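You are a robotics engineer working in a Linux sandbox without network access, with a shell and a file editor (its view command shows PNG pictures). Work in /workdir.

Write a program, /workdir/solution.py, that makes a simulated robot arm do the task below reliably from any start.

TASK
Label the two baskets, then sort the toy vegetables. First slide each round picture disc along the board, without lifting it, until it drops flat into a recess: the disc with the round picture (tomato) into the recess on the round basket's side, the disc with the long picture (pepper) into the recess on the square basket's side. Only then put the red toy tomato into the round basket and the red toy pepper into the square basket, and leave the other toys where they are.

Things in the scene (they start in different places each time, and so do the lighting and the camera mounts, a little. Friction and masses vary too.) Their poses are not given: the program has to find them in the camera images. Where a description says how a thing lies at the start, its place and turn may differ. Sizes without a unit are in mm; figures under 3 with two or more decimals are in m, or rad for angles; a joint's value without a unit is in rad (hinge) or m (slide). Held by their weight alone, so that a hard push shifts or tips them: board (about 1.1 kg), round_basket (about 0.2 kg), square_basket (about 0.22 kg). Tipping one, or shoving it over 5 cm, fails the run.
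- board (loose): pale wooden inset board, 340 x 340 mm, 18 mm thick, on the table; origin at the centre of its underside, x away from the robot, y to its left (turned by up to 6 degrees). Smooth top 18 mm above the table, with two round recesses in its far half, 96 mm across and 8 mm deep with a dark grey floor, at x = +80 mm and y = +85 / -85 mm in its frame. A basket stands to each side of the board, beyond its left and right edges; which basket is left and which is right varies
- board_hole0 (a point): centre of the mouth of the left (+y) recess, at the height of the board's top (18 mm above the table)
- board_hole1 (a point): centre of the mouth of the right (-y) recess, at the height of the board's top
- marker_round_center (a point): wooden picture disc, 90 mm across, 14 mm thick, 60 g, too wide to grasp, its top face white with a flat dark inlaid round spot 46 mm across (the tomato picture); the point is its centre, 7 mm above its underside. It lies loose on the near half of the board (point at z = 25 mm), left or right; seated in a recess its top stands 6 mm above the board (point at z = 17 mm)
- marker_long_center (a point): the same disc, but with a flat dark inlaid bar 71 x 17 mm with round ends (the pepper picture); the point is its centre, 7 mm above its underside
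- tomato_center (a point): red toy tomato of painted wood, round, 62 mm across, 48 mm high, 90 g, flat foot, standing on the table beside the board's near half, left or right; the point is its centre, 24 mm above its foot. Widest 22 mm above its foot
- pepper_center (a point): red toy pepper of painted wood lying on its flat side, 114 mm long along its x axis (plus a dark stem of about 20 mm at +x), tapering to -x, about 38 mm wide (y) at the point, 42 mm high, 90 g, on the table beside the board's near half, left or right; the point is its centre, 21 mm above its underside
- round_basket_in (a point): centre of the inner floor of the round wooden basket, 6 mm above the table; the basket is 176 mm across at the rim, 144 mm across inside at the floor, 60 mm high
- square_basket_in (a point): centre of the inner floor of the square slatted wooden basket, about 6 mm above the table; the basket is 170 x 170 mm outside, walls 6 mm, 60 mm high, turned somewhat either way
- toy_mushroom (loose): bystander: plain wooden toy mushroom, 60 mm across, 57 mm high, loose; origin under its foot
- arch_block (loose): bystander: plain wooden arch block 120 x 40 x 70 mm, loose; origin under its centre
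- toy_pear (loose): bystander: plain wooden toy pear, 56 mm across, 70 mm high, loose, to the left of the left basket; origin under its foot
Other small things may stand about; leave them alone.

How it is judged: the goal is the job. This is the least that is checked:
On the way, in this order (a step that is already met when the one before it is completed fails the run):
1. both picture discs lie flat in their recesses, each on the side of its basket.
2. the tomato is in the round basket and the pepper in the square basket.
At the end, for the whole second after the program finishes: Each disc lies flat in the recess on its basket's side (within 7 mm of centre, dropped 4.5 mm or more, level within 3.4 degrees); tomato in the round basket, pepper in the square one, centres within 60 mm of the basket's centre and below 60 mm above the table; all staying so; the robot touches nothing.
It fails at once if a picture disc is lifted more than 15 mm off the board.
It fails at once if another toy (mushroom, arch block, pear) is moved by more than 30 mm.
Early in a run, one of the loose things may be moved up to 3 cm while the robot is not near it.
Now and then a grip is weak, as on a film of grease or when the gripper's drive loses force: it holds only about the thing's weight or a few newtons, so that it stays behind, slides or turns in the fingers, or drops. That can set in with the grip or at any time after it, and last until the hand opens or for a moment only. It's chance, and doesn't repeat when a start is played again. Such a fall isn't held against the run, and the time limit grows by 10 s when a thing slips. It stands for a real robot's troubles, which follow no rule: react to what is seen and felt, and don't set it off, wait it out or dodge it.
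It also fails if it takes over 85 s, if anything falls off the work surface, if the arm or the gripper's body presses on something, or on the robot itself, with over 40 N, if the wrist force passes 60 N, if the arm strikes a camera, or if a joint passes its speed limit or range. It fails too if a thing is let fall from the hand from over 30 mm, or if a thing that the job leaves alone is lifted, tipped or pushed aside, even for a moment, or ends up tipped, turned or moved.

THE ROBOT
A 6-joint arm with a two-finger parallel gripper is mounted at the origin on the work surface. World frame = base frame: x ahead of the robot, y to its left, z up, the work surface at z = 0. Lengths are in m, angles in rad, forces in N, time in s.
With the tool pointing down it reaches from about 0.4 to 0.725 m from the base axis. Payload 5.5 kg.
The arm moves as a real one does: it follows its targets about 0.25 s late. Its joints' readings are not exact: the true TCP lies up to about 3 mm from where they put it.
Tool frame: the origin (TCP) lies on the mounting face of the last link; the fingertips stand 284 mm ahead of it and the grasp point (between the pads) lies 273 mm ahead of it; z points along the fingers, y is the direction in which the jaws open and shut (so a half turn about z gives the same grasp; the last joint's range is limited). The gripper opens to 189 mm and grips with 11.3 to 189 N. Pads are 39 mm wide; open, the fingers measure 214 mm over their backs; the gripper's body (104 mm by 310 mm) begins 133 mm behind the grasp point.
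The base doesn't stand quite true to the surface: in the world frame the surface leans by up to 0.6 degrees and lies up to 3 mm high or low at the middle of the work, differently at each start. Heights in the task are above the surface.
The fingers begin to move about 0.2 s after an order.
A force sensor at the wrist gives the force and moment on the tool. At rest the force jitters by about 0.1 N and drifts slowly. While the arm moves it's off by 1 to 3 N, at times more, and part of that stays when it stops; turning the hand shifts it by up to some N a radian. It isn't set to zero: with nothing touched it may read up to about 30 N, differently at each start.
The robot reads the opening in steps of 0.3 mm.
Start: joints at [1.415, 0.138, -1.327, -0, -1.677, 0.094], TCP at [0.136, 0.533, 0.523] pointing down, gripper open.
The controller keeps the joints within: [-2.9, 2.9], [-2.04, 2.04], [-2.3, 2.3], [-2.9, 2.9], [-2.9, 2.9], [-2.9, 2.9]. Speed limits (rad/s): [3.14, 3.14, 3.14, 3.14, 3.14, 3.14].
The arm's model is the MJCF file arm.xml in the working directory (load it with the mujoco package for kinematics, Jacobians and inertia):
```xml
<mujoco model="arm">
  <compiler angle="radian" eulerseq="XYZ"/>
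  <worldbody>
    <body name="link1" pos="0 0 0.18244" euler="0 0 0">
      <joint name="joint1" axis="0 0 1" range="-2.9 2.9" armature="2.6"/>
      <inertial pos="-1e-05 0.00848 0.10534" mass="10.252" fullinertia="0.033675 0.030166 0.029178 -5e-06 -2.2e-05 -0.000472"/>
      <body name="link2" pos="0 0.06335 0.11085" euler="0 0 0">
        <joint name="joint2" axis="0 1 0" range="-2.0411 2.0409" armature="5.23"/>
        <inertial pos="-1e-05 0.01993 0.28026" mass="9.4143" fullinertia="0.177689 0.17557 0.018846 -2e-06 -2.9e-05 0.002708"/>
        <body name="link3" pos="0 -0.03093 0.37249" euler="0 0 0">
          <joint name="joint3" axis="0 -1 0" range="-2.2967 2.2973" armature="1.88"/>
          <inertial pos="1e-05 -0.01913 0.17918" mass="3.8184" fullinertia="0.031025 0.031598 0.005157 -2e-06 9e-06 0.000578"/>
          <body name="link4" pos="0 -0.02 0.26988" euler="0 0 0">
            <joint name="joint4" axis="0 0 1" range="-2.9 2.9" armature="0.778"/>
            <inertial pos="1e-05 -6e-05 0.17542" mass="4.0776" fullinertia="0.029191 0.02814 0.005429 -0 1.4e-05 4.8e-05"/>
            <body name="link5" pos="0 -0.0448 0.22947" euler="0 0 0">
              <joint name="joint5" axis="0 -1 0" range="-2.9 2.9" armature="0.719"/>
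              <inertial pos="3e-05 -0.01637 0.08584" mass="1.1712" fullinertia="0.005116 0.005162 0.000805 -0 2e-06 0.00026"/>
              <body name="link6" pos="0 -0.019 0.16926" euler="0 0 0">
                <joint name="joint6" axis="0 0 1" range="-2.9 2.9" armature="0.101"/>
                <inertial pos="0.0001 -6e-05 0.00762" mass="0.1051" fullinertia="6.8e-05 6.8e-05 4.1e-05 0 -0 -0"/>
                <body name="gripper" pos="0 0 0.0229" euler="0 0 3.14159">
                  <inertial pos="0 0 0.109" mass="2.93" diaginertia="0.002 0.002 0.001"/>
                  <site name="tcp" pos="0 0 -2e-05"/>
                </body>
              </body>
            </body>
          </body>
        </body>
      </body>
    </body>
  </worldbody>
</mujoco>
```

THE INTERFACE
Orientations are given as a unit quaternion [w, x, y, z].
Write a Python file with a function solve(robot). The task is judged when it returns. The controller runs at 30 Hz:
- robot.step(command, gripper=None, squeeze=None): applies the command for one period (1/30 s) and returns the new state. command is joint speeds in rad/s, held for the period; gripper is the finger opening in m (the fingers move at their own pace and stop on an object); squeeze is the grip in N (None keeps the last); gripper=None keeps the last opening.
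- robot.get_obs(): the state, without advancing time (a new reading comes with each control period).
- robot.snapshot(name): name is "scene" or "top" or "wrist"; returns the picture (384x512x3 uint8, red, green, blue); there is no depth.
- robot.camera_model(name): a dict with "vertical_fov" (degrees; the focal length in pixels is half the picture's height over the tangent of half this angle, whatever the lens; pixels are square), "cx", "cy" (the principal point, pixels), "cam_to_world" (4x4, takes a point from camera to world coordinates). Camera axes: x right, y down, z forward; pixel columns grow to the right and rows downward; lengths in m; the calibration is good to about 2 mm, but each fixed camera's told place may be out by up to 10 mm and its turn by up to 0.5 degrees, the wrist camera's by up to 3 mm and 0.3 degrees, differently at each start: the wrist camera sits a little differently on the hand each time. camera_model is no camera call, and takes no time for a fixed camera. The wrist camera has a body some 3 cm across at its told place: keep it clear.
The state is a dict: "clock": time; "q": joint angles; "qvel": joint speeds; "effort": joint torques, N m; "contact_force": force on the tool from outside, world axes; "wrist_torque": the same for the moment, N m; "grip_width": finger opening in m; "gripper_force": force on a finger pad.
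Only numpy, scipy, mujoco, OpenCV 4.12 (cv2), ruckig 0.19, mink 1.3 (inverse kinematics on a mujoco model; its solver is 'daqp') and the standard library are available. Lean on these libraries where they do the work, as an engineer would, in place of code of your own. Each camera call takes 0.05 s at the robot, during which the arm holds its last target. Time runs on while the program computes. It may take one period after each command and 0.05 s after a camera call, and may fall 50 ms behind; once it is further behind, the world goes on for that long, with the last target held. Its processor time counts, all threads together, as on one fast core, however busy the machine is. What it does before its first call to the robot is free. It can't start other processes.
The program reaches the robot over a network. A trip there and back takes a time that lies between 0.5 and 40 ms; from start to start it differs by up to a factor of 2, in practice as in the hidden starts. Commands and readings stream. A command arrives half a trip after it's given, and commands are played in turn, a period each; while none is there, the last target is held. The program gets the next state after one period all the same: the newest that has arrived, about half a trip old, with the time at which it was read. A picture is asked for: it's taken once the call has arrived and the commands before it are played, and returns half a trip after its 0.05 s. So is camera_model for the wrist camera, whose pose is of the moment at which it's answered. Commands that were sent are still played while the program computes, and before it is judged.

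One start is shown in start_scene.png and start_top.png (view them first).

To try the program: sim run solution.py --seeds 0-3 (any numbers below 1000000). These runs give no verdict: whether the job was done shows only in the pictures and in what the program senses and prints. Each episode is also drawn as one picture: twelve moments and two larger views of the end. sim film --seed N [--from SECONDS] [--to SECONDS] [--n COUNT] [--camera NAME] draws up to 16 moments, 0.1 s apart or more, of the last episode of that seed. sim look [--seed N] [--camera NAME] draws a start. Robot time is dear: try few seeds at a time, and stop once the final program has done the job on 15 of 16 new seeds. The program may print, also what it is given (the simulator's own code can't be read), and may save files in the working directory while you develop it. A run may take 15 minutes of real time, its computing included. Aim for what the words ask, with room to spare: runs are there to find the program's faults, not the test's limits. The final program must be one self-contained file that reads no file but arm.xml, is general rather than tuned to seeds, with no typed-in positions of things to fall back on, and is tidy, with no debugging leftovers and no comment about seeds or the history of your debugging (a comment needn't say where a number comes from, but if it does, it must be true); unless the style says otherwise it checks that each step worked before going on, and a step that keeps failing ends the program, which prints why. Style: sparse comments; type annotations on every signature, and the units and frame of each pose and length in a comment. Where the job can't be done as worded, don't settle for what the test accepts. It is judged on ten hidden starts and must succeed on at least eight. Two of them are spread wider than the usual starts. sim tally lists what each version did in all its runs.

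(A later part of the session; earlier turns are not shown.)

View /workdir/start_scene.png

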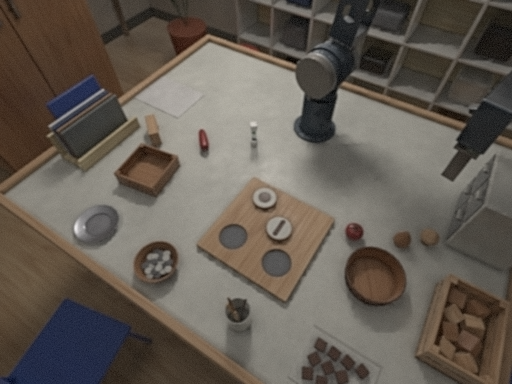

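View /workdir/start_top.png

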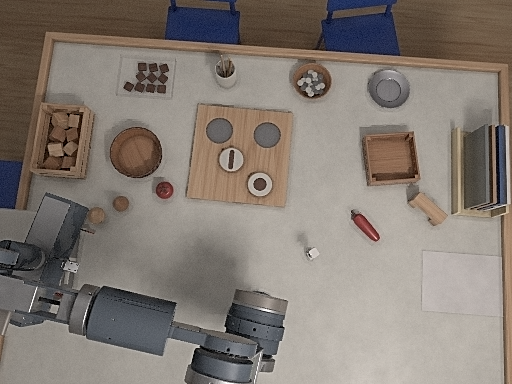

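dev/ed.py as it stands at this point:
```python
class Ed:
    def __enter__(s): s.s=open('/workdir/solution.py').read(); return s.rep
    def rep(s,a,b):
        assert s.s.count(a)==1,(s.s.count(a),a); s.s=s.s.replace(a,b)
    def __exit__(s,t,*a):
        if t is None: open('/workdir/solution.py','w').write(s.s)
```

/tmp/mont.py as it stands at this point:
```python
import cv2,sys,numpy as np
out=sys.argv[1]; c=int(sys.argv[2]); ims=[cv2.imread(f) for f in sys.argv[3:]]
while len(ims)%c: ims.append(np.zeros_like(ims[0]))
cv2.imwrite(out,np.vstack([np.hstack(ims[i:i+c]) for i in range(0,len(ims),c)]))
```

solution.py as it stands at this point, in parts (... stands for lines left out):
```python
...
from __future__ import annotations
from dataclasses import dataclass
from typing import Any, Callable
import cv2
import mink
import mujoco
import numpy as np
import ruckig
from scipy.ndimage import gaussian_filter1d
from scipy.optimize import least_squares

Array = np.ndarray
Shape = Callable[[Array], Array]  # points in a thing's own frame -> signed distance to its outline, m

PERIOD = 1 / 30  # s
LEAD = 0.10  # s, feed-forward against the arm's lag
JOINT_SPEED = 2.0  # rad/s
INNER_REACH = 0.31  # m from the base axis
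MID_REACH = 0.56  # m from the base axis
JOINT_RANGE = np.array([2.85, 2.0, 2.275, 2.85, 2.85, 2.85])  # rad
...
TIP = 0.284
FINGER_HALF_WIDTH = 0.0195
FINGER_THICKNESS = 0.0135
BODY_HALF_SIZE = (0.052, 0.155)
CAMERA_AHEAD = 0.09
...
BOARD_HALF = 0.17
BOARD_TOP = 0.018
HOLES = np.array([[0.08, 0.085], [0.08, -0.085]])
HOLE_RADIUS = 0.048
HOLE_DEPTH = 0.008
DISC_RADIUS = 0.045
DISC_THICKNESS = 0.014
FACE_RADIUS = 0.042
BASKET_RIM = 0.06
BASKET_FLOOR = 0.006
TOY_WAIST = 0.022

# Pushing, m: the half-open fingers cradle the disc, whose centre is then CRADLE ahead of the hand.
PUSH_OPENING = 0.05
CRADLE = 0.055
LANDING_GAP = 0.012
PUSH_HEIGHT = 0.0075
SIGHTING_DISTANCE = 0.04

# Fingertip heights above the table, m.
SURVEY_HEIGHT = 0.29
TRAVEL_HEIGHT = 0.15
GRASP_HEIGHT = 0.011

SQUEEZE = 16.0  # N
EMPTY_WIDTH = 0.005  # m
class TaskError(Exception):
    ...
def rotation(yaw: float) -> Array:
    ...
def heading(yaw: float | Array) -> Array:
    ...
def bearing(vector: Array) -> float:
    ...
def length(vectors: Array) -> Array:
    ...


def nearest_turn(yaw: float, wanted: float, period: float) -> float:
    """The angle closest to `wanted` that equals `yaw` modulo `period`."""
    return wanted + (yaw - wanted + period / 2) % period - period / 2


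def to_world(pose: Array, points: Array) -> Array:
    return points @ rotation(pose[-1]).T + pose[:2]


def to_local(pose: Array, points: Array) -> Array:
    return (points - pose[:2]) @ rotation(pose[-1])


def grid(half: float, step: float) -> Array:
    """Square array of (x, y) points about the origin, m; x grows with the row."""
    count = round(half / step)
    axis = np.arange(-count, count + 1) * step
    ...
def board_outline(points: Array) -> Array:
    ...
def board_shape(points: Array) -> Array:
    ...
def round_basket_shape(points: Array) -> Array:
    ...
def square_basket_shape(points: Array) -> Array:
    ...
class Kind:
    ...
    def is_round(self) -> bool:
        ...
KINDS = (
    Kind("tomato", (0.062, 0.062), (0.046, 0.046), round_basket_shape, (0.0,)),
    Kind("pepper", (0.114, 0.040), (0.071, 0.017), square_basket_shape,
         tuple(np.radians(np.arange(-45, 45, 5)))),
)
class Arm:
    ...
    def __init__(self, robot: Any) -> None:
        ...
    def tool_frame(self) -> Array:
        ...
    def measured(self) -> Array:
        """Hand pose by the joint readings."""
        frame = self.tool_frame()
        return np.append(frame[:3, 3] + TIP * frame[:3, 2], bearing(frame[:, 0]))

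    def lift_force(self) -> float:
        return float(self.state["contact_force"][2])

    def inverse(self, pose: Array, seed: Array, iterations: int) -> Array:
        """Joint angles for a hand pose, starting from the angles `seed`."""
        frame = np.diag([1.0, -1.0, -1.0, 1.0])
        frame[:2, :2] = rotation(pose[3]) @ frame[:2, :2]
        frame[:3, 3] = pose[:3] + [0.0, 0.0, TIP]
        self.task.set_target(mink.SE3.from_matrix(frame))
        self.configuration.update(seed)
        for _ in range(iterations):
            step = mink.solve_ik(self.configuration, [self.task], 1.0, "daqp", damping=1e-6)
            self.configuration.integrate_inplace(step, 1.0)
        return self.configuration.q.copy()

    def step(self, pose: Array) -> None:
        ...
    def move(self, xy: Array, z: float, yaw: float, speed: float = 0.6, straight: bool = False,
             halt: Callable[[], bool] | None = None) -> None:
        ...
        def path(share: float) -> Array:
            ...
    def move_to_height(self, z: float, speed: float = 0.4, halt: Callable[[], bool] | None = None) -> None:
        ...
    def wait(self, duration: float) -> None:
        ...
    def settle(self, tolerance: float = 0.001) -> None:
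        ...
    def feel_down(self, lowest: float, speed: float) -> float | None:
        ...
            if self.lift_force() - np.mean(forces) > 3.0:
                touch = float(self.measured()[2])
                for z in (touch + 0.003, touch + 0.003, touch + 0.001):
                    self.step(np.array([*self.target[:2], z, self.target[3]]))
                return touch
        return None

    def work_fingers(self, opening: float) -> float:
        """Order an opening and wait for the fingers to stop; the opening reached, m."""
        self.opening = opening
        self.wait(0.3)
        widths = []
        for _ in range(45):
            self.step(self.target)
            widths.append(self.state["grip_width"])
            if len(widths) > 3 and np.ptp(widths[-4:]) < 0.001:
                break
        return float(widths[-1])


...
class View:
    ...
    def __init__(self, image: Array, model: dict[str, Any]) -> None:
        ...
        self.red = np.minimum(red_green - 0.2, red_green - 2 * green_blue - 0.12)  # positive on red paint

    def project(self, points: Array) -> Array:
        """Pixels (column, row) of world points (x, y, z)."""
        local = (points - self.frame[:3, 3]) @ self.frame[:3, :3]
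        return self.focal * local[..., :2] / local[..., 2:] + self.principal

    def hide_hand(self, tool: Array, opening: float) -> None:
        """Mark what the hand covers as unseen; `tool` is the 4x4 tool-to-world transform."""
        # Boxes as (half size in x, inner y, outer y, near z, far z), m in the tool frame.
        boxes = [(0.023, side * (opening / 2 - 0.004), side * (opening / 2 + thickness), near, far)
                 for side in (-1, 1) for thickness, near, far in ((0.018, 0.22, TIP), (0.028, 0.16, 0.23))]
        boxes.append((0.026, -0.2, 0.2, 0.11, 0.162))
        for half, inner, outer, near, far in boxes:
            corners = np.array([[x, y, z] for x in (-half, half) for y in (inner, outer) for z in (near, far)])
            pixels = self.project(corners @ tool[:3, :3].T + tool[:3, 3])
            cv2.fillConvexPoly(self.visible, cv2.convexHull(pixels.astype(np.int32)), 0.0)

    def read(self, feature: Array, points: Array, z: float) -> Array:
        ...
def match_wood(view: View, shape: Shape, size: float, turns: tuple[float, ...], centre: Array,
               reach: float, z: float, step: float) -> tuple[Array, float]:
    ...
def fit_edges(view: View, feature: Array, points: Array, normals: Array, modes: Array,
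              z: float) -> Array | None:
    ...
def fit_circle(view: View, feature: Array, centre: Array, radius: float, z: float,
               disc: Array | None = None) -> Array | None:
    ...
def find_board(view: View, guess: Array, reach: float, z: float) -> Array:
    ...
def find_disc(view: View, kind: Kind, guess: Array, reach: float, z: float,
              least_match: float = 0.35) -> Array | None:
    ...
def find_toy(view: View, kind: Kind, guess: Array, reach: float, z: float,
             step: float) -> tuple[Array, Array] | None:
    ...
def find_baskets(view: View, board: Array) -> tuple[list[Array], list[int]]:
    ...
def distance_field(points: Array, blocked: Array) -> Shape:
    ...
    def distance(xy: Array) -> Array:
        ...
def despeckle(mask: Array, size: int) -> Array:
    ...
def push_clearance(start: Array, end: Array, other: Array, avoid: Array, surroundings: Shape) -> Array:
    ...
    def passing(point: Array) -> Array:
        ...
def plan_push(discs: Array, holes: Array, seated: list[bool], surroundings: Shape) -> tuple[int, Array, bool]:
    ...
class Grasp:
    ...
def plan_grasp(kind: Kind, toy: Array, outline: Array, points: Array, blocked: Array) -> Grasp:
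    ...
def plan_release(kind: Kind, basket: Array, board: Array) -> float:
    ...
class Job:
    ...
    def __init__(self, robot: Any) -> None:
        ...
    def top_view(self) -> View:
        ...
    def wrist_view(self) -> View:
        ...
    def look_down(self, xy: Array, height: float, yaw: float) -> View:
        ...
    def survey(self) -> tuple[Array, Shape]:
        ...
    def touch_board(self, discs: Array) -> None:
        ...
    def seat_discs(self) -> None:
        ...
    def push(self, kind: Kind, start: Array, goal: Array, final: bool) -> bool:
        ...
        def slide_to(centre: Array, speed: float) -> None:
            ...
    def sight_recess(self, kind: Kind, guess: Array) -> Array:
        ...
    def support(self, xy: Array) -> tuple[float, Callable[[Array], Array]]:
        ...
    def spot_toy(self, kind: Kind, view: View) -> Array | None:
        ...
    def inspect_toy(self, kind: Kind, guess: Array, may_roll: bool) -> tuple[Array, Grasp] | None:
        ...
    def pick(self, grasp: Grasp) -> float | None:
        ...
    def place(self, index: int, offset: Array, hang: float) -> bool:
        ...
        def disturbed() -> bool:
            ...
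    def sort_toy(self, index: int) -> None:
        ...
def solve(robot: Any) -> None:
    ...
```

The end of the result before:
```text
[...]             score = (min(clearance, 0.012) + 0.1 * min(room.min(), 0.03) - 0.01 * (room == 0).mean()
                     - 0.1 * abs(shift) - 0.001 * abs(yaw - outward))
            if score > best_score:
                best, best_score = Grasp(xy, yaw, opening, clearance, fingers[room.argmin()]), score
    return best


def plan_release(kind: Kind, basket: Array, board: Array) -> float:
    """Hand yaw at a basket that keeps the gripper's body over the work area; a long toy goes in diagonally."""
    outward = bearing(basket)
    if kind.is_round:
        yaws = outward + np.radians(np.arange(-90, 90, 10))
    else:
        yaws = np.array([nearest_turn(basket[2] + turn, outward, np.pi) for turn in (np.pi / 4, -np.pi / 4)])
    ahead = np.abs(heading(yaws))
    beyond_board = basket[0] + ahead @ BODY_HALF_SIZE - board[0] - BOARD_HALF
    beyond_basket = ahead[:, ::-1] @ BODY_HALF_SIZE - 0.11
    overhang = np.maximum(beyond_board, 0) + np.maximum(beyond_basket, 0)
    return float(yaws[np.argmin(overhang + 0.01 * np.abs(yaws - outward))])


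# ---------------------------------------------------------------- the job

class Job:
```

```bash
cd /workdir/dev; python - <<'E'
from ed import Ed
with Ed() as rep:
    rep("pose: Array, seed: Array, iterations","pose: Array, start: Array, iterations")
    rep("starting from the angles `seed`","starting from the angles `start`")
    rep("self.configuration.update(seed)","self.configuration.update(start)")
    rep('''opening: float) -> float:
        """Order an opening and wait for the fingers to stop; the opening reached, m."""''','''opening: float) -> None:
        """Order an opening, m, and wait for the fingers to stop."""''')
    rep("                break\n        return float(widths[-1])\n","                return\n")
    rep("# points in a thing's own frame -> signed distance to its outline, m","# (x, y) in a thing's own frame -> distance to it, m, negative inside")
    rep("def to_world(pose: Array, points: Array) -> Array:\n",'def to_world(pose: Array, points: Array) -> Array:\n    """World (x, y), m, of points given in the frame of a flat pose or hand pose."""\n')
    rep("def to_local(pose: Array, points: Array) -> Array:\n",'def to_local(pose: Array, points: Array) -> Array:\n    """World points (x, y), m, in the frame of a flat pose or hand pose."""\n')
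    rep("# Pushing, m: the half-open fingers cradle the disc, whose centre is then CRADLE ahead of the hand.\n","# Pushing, m: the parted fingers cradle the disc, whose centre is then CRADLE ahead of the hand.\n")
    rep("PUSH_HEIGHT = 0.0075\nSIGHTING_DISTANCE = 0.04\n","PUSH_HEIGHT = 0.0075  # fingertips above the board\nSIGHTING_DISTANCE = 0.04  # the disc pauses this far from its recess for a close look\n")
E
cd ..; sim run solution.py --seeds 2000-2007
```

```text
seed 2000: ran (57.34 s, 0.36 s of it while the program computed)
  peaks (forces smoothed over 0.04 s; joint_speed as a share of its limit): {'wrist_N': 16.2, 'joint_speed': 0.63}
  printed:
    Both discs are seated and both vegetables are in their baskets.
seed 2001: ran (61.18 s, 0.56 s of it while the program computed)
  peaks (forces smoothed over 0.04 s; joint_speed as a share of its limit): {'wrist_N': 18.95, 'joint_speed': 0.61}
  printed:
    Both discs are seated and both vegetables are in their baskets.
seed 2002: ran (56.03 s, 0.51 s of it while the program computed)
  peaks (forces smoothed over 0.04 s; joint_speed as a share of its limit): {'wrist_N': 18.69, 'joint_speed': 0.56}
  printed:
    Both discs are seated and both vegetables are in their baskets.
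seed 2003: ran (53.45 s, 0.47 s of it while the program computed)
  peaks (forces smoothed over 0.04 s; joint_speed as a share of its limit): {'wrist_N': 19.7, 'joint_speed': 0.62}
  printed:
    Both discs are seated and both vegetables are in their baskets.
seed 2004: ran (56.01 s, 0.24 s of it while the program computed)
  peaks (forces smoothed over 0.04 s; joint_speed as a share of its limit): {'wrist_N': 19.18, 'joint_speed': 0.61}
  printed:
    Both discs are seated and both vegetables are in their baskets.
seed 2005: ran (57.12 s, 0.28 s of it while the program computed)
  peaks (forces smoothed over 0.04 s; joint_speed as a share of its limit): {'wrist_N': 17.36, 'joint_speed': 0.61}
  printed:
    Both discs are seated and both vegetables are in their baskets.
seed 2006: ran (58.24 s, 0.24 s of it while the program computed)
  peaks (forces smoothed over 0.04 s; joint_speed as a share of its limit): {'wrist_N': 19.92, 'joint_speed': 0.53}
  printed:
    The tomato did not come along; looking for it.
    Both discs are seated and both vegetables are in their baskets.
seed 2007: ran (63.83 s, 0.31 s of it while the program computed)
  peaks (forces smoothed over 0.04 s; joint_speed as a share of its limit): {'wrist_N': 17.0, 'joint_speed': 0.59}
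  printed:
    The pepper did not come along; looking for it.
    Both discs are seated and both vegetables are in their baskets.
seed 2000 drawn, picture: /workdir/pics/film_29_2000.png
seed 2001 drawn, picture: /workdir/pics/film_29_2001.png
seed 2002 drawn, picture: /workdir/pics/film_29_2002.png
seed 2003 drawn, picture: /workdir/pics/film_29_2003.png
seed 2004 drawn, picture: /workdir/pics/film_29_2004.png
seed 2005 drawn, picture: /workdir/pics/film_29_2005.png
seed 2006 drawn, picture: /workdir/pics/film_29_2006.png
seed 2007 drawn, picture: /workdir/pics/film_29_2007.png
8 run
```

```bash
cd /workdir; sim run solution.py --seeds 2008-2015 | grep -v drawn; cat > dev/ends.py <<'E'
import cv2,glob,numpy as np,sys
for name,seeds in (('a',range(2000,2008)),('b',range(2008,2016))):
    rows=[]
    for s in seeds:
        im=cv2.imread(glob.glob(f'/workdir/pics/film_*_{s}.png')[0])
        r=np.hstack([cv2.resize(im[:225,:300],(400,300),interpolation=cv2.INTER_CUBIC),cv2.resize(im[450:675,900:],(400,300),interpolation=cv2.INTER_CUBIC)[:,:],cv2.resize(im[675:,:600],(400,300))[:,80:320]]);cv2.putText(r,str(s),(5,290),0,.8,(0,255,255),2);rows.append(r)
    cv2.imwrite(f'/tmp/{name}.png',np.vstack([np.hstack(rows[i:i+2]) for i in range(0,8,2)]))
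E
python dev/ends.py
```

View /tmp/a.png

View /tmp/b.png

```text
seed 2008: ran (58.58 s, 0.52 s of it while the program computed)
  peaks (forces smoothed over 0.04 s; joint_speed as a share of its limit): {'wrist_N': 18.74, 'joint_speed': 0.6}
  printed:
    Both discs are seated and both vegetables are in their baskets.
seed 2009: ran (55.36 s, 0.44 s of it while the program computed)
  peaks (forces smoothed over 0.04 s; joint_speed as a share of its limit): {'wrist_N': 15.39, 'joint_speed': 0.39}
  printed:
    Both discs are seated and both vegetables are in their baskets.
seed 2010: ran (57.38 s, 0.35 s of it while the program computed)
  peaks (forces smoothed over 0.04 s; joint_speed as a share of its limit): {'wrist_N': 19.16, 'joint_speed': 0.59}
  printed:
    Both discs are seated and both vegetables are in their baskets.
seed 2011: ran (55.06 s, 0.53 s of it while the program computed)
  peaks (forces smoothed over 0.04 s; joint_speed as a share of its limit): {'wrist_N': 17.52, 'joint_speed': 0.58}
  printed:
    Both discs are seated and both vegetables are in their baskets.
seed 2012: ran (54.14 s, 0.44 s of it while the program computed)
  peaks (forces smoothed over 0.04 s; joint_speed as a share of its limit): {'wrist_N': 18.41, 'joint_speed': 0.51}
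  printed:
    Both discs are seated and both vegetables are in their baskets.
seed 2013: ran (57.38 s, 0.24 s of it while the program computed)
  peaks (forces smoothed over 0.04 s; joint_speed as a share of its limit): {'wrist_N': 15.78, 'joint_speed': 0.62}
  printed:
    Both discs are seated and both vegetables are in their baskets.
seed 2014: ran (52.83 s, 0.35 s of it while the program computed)
  peaks (forces smoothed over 0.04 s; joint_speed as a share of its limit): {'wrist_N': 20.42, 'joint_speed': 0.41}
  printed:
    Both discs are seated and both vegetables are in their baskets.
seed 2015: ran (58.11 s, 0.36 s of it while the program computed)
  peaks (forces smoothed over 0.04 s; joint_speed as a share of its limit): {'wrist_N': 17.22, 'joint_speed': 0.62}
  printed:
    Both discs are seated and both vegetables are in their baskets.
8 run
```

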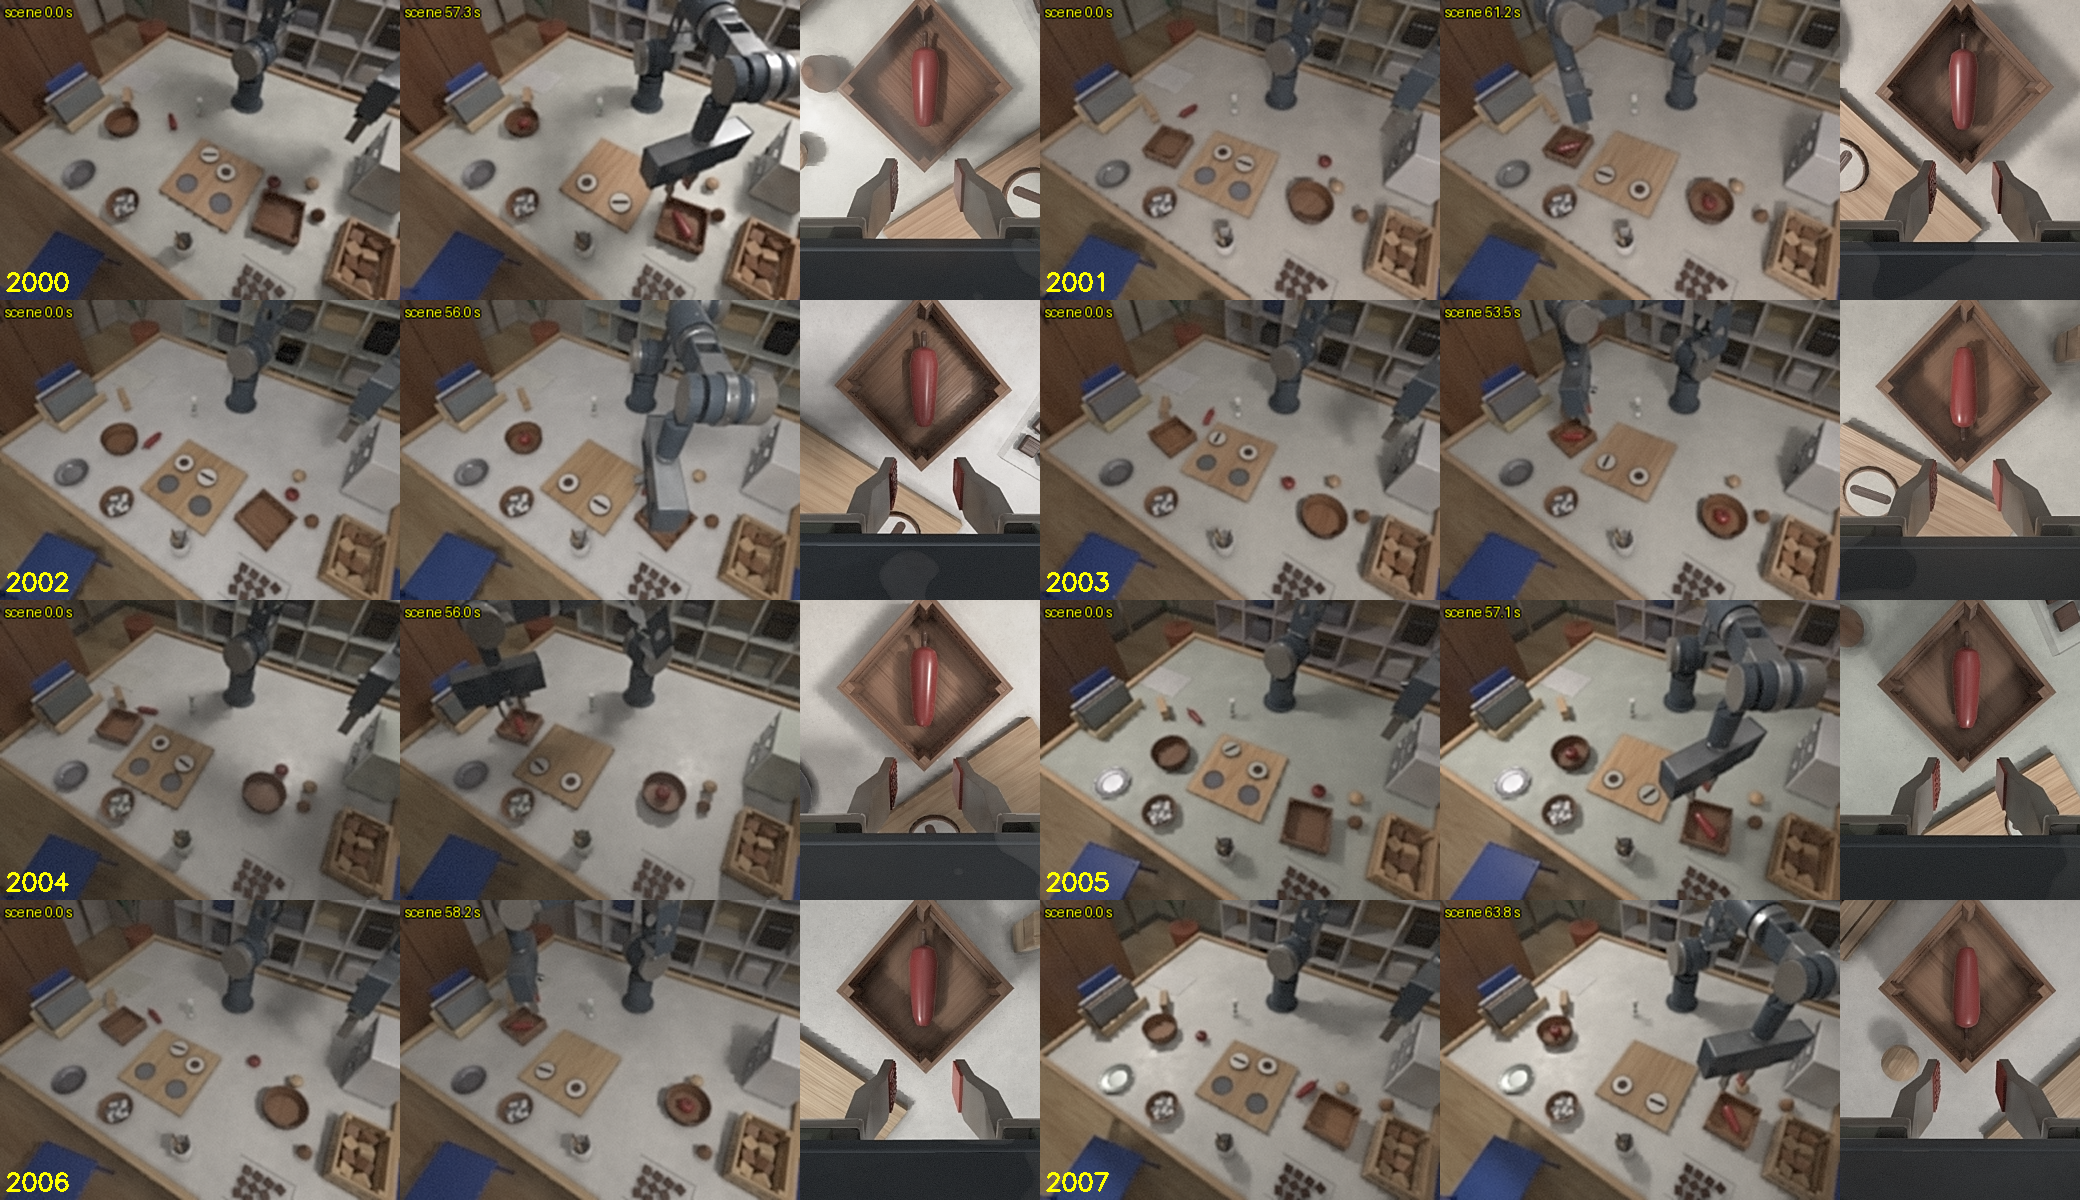

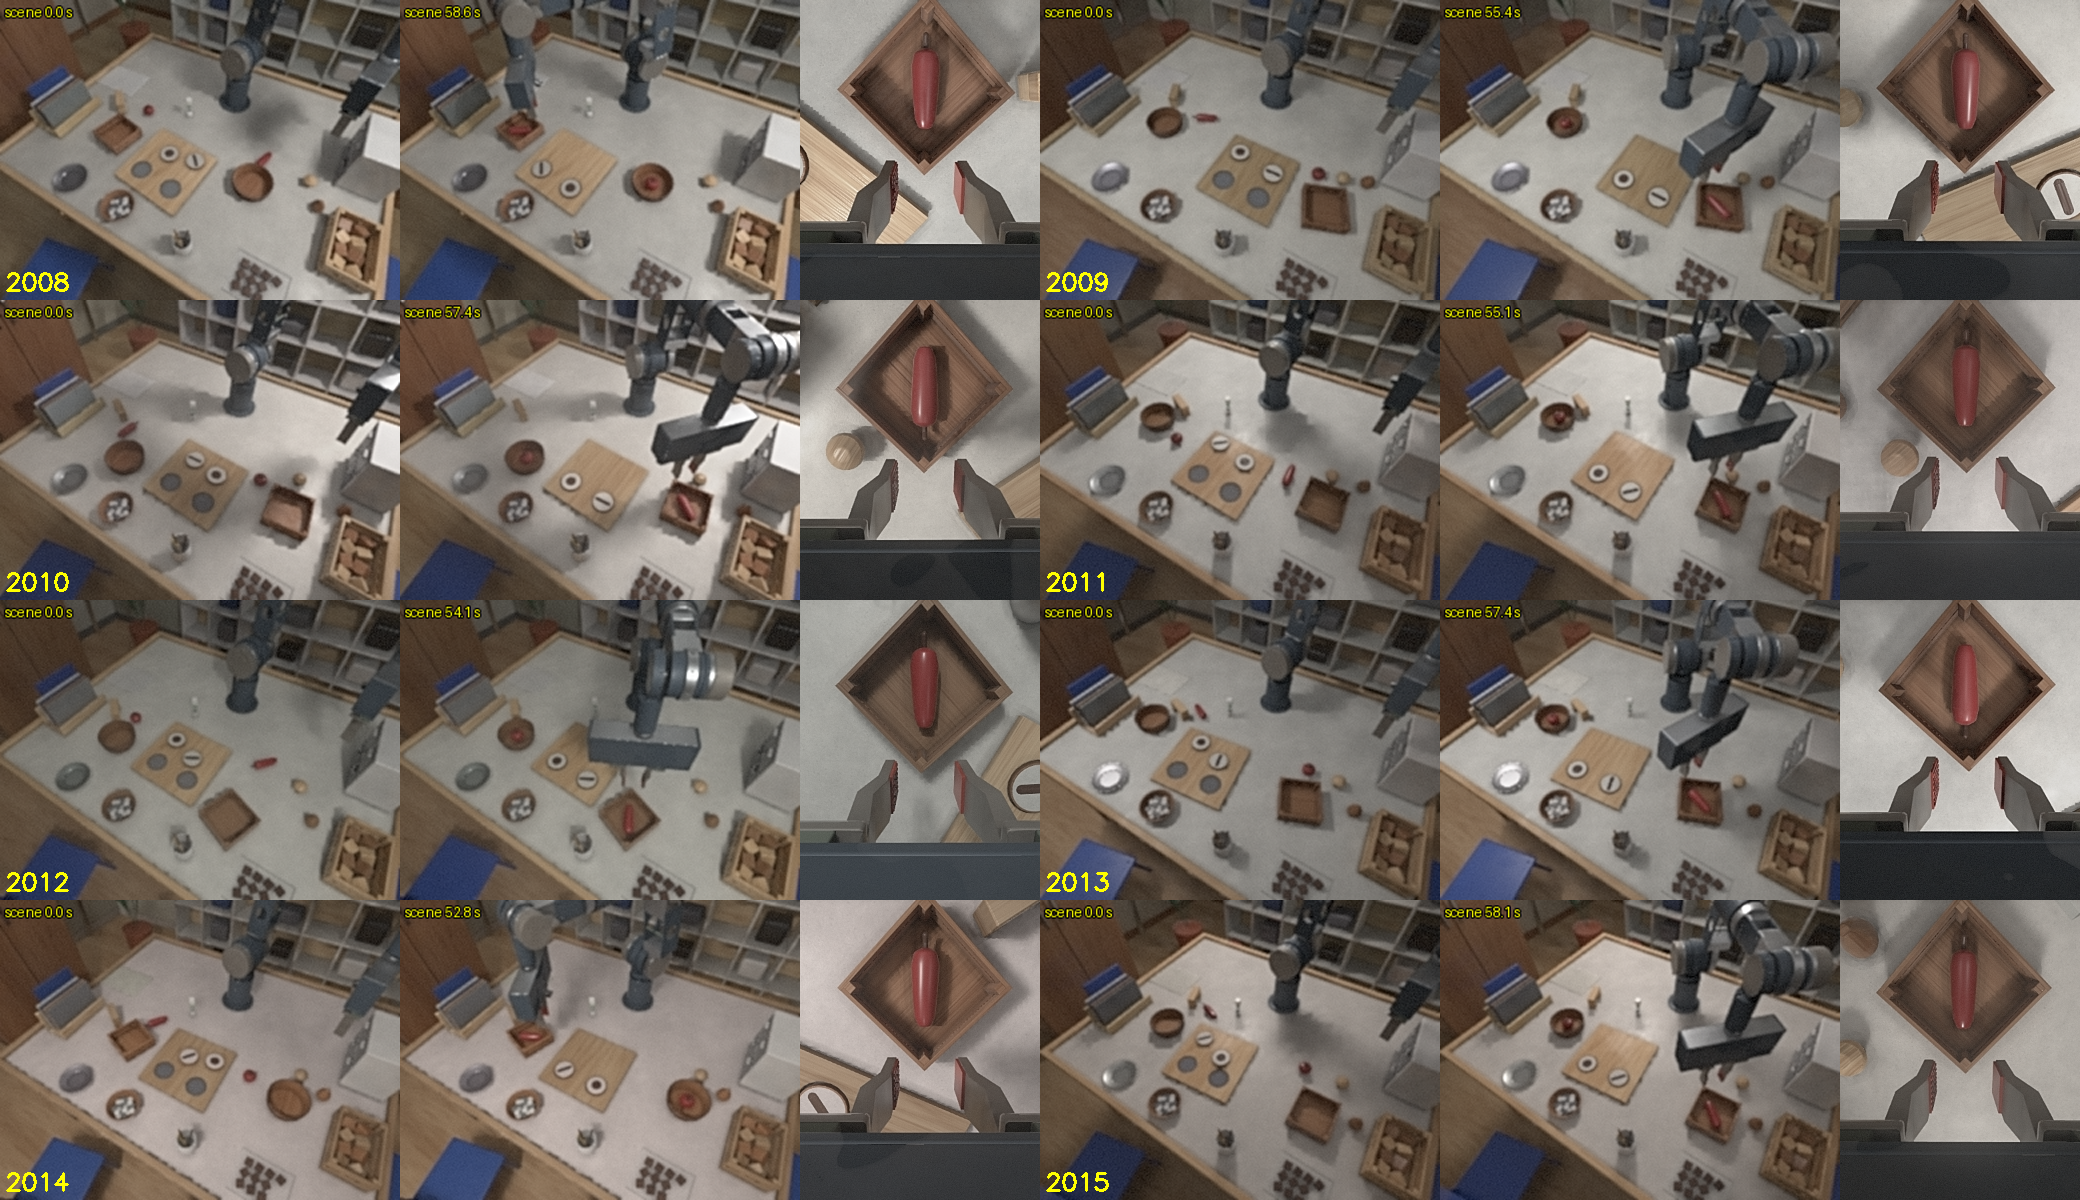

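```bash
cd /workdir; a=$(sim film --seed 2006 --from 25 --to 37 --n 16 --camera wrist | grep -o '/workdir.*png'); b=$(sim film --seed 2007 --from 41 --to 53 --n 16 --camera wrist| grep -o '/workdir.*png'); python /tmp/mont.py /tmp/m.png 1 $a $b; sim tally
```

View /tmp/m.png

```text
version 1, dev/p0.py: 1 runs, on seeds 0; peak wrist force 0 N, highest fall 0 mm, largest shift of a thing to be left alone 0 mm
version 2, dev/p1.py: 1 runs, on seeds 0; peak wrist force 26 N, highest fall 0 mm, largest shift of a thing to be left alone 0 mm
version 3, dev/traced.py: 1 runs, on seeds 0; peak wrist force 9 N, highest fall 1 mm, largest shift of a thing to be left alone 0 mm
version 4, dev/traced.py: 6 runs, on seeds 0,15,20,22,24,36; peak wrist force 22 N, highest fall 1 mm, largest shift of a thing to be left alone 0 mm
version 5, dev/traced.py: 6 runs, on seeds 100-105; peak wrist force 20 N, highest fall 1 mm, largest shift of a thing to be left alone 0 mm
version 6, dev/drop1.py: 2 runs, on seeds 24,100; peak wrist force 65 N, highest fall 104 mm, largest shift of a thing to be left alone 0 mm
version 7, dev/drop2.py: 1 runs, on seeds 100; peak wrist force 65 N, highest fall 34 mm, largest shift of a thing to be left alone 0 mm
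version 8, dev/drop1.py: 1 runs, on seeds 100; peak wrist force 17 N, highest fall 104 mm, largest shift of a thing to be left alone 0 mm
version 9, dev/drop2.py: 2 runs, on seeds 24,100; peak wrist force 21 N, highest fall 93 mm, largest shift of a thing to be left alone 0 mm
version 10, solution.py as it stands: 16 runs, on seeds 2000-2015; peak wrist force 20 N, highest fall 1 mm, largest shift of a thing to be left alone 0 mm
```

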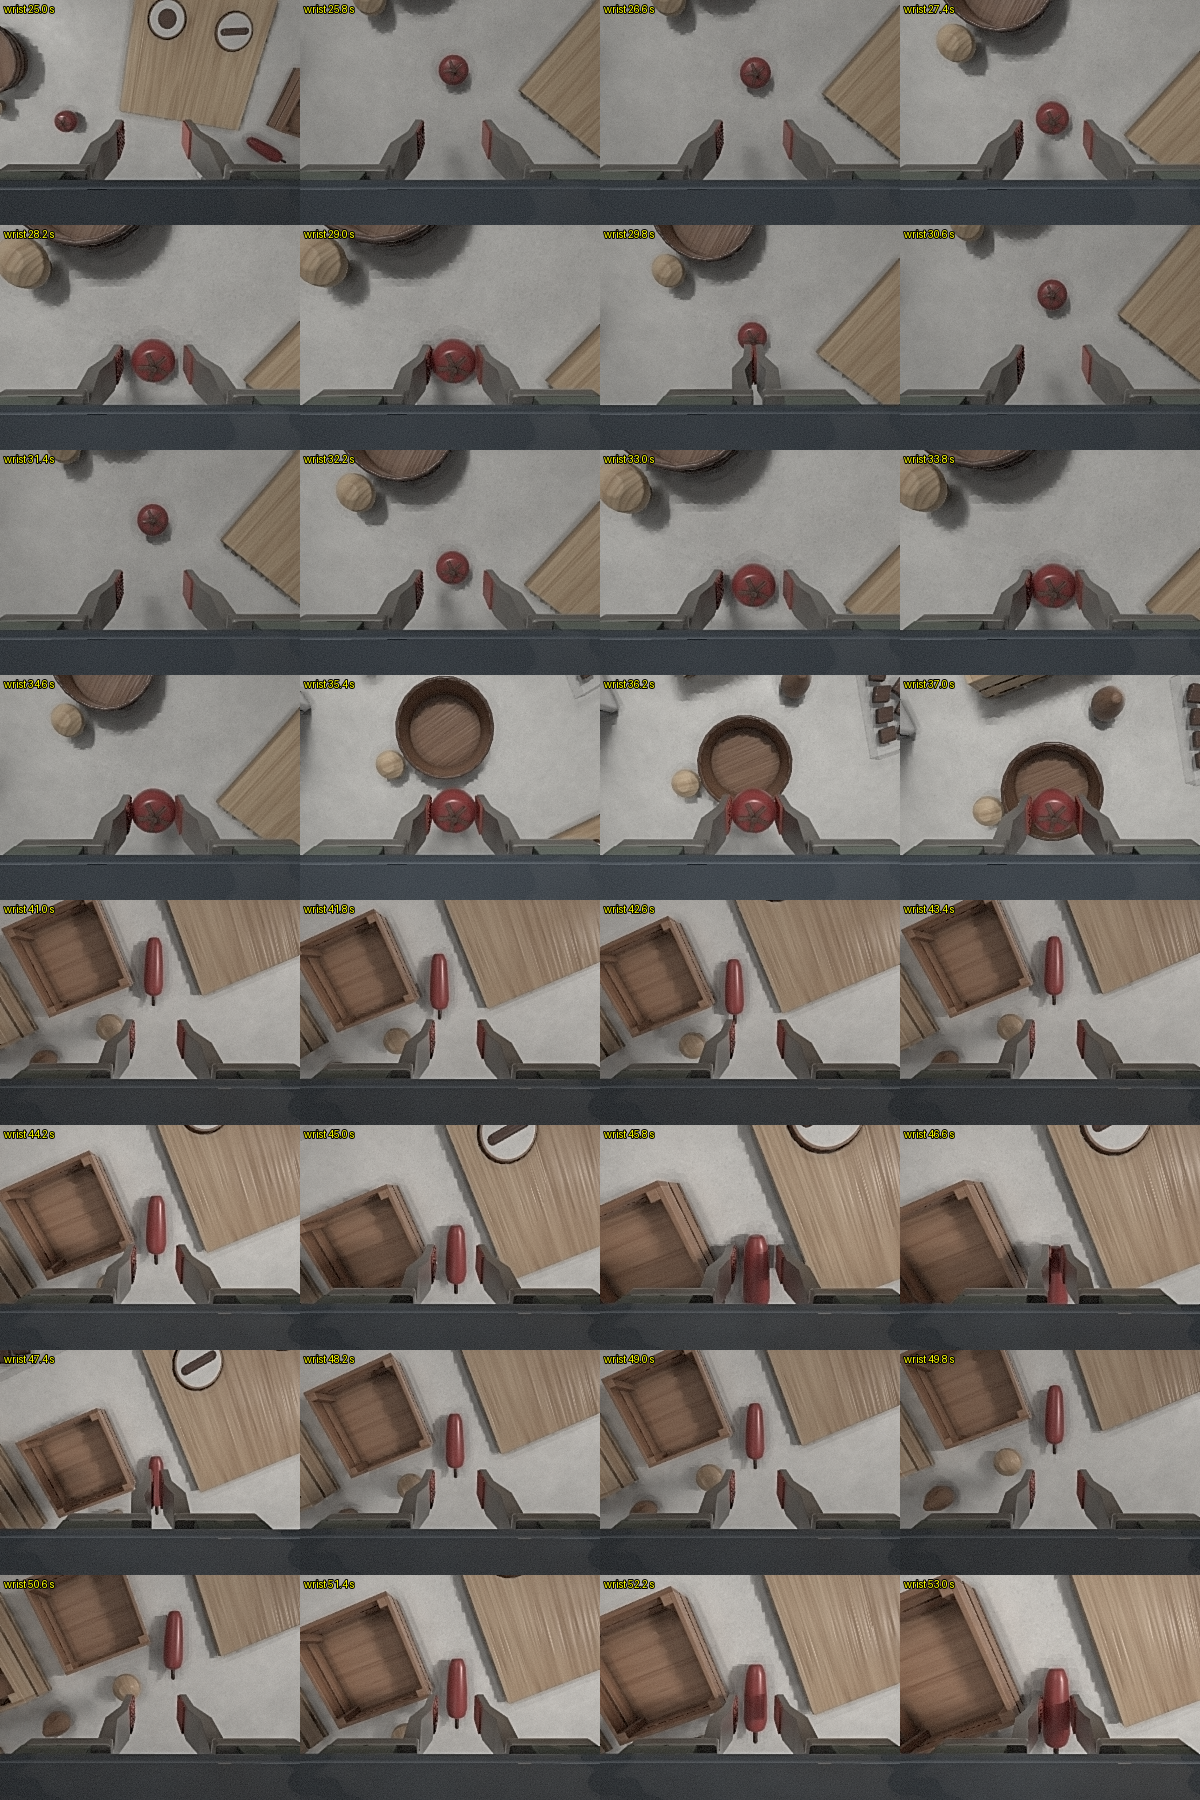

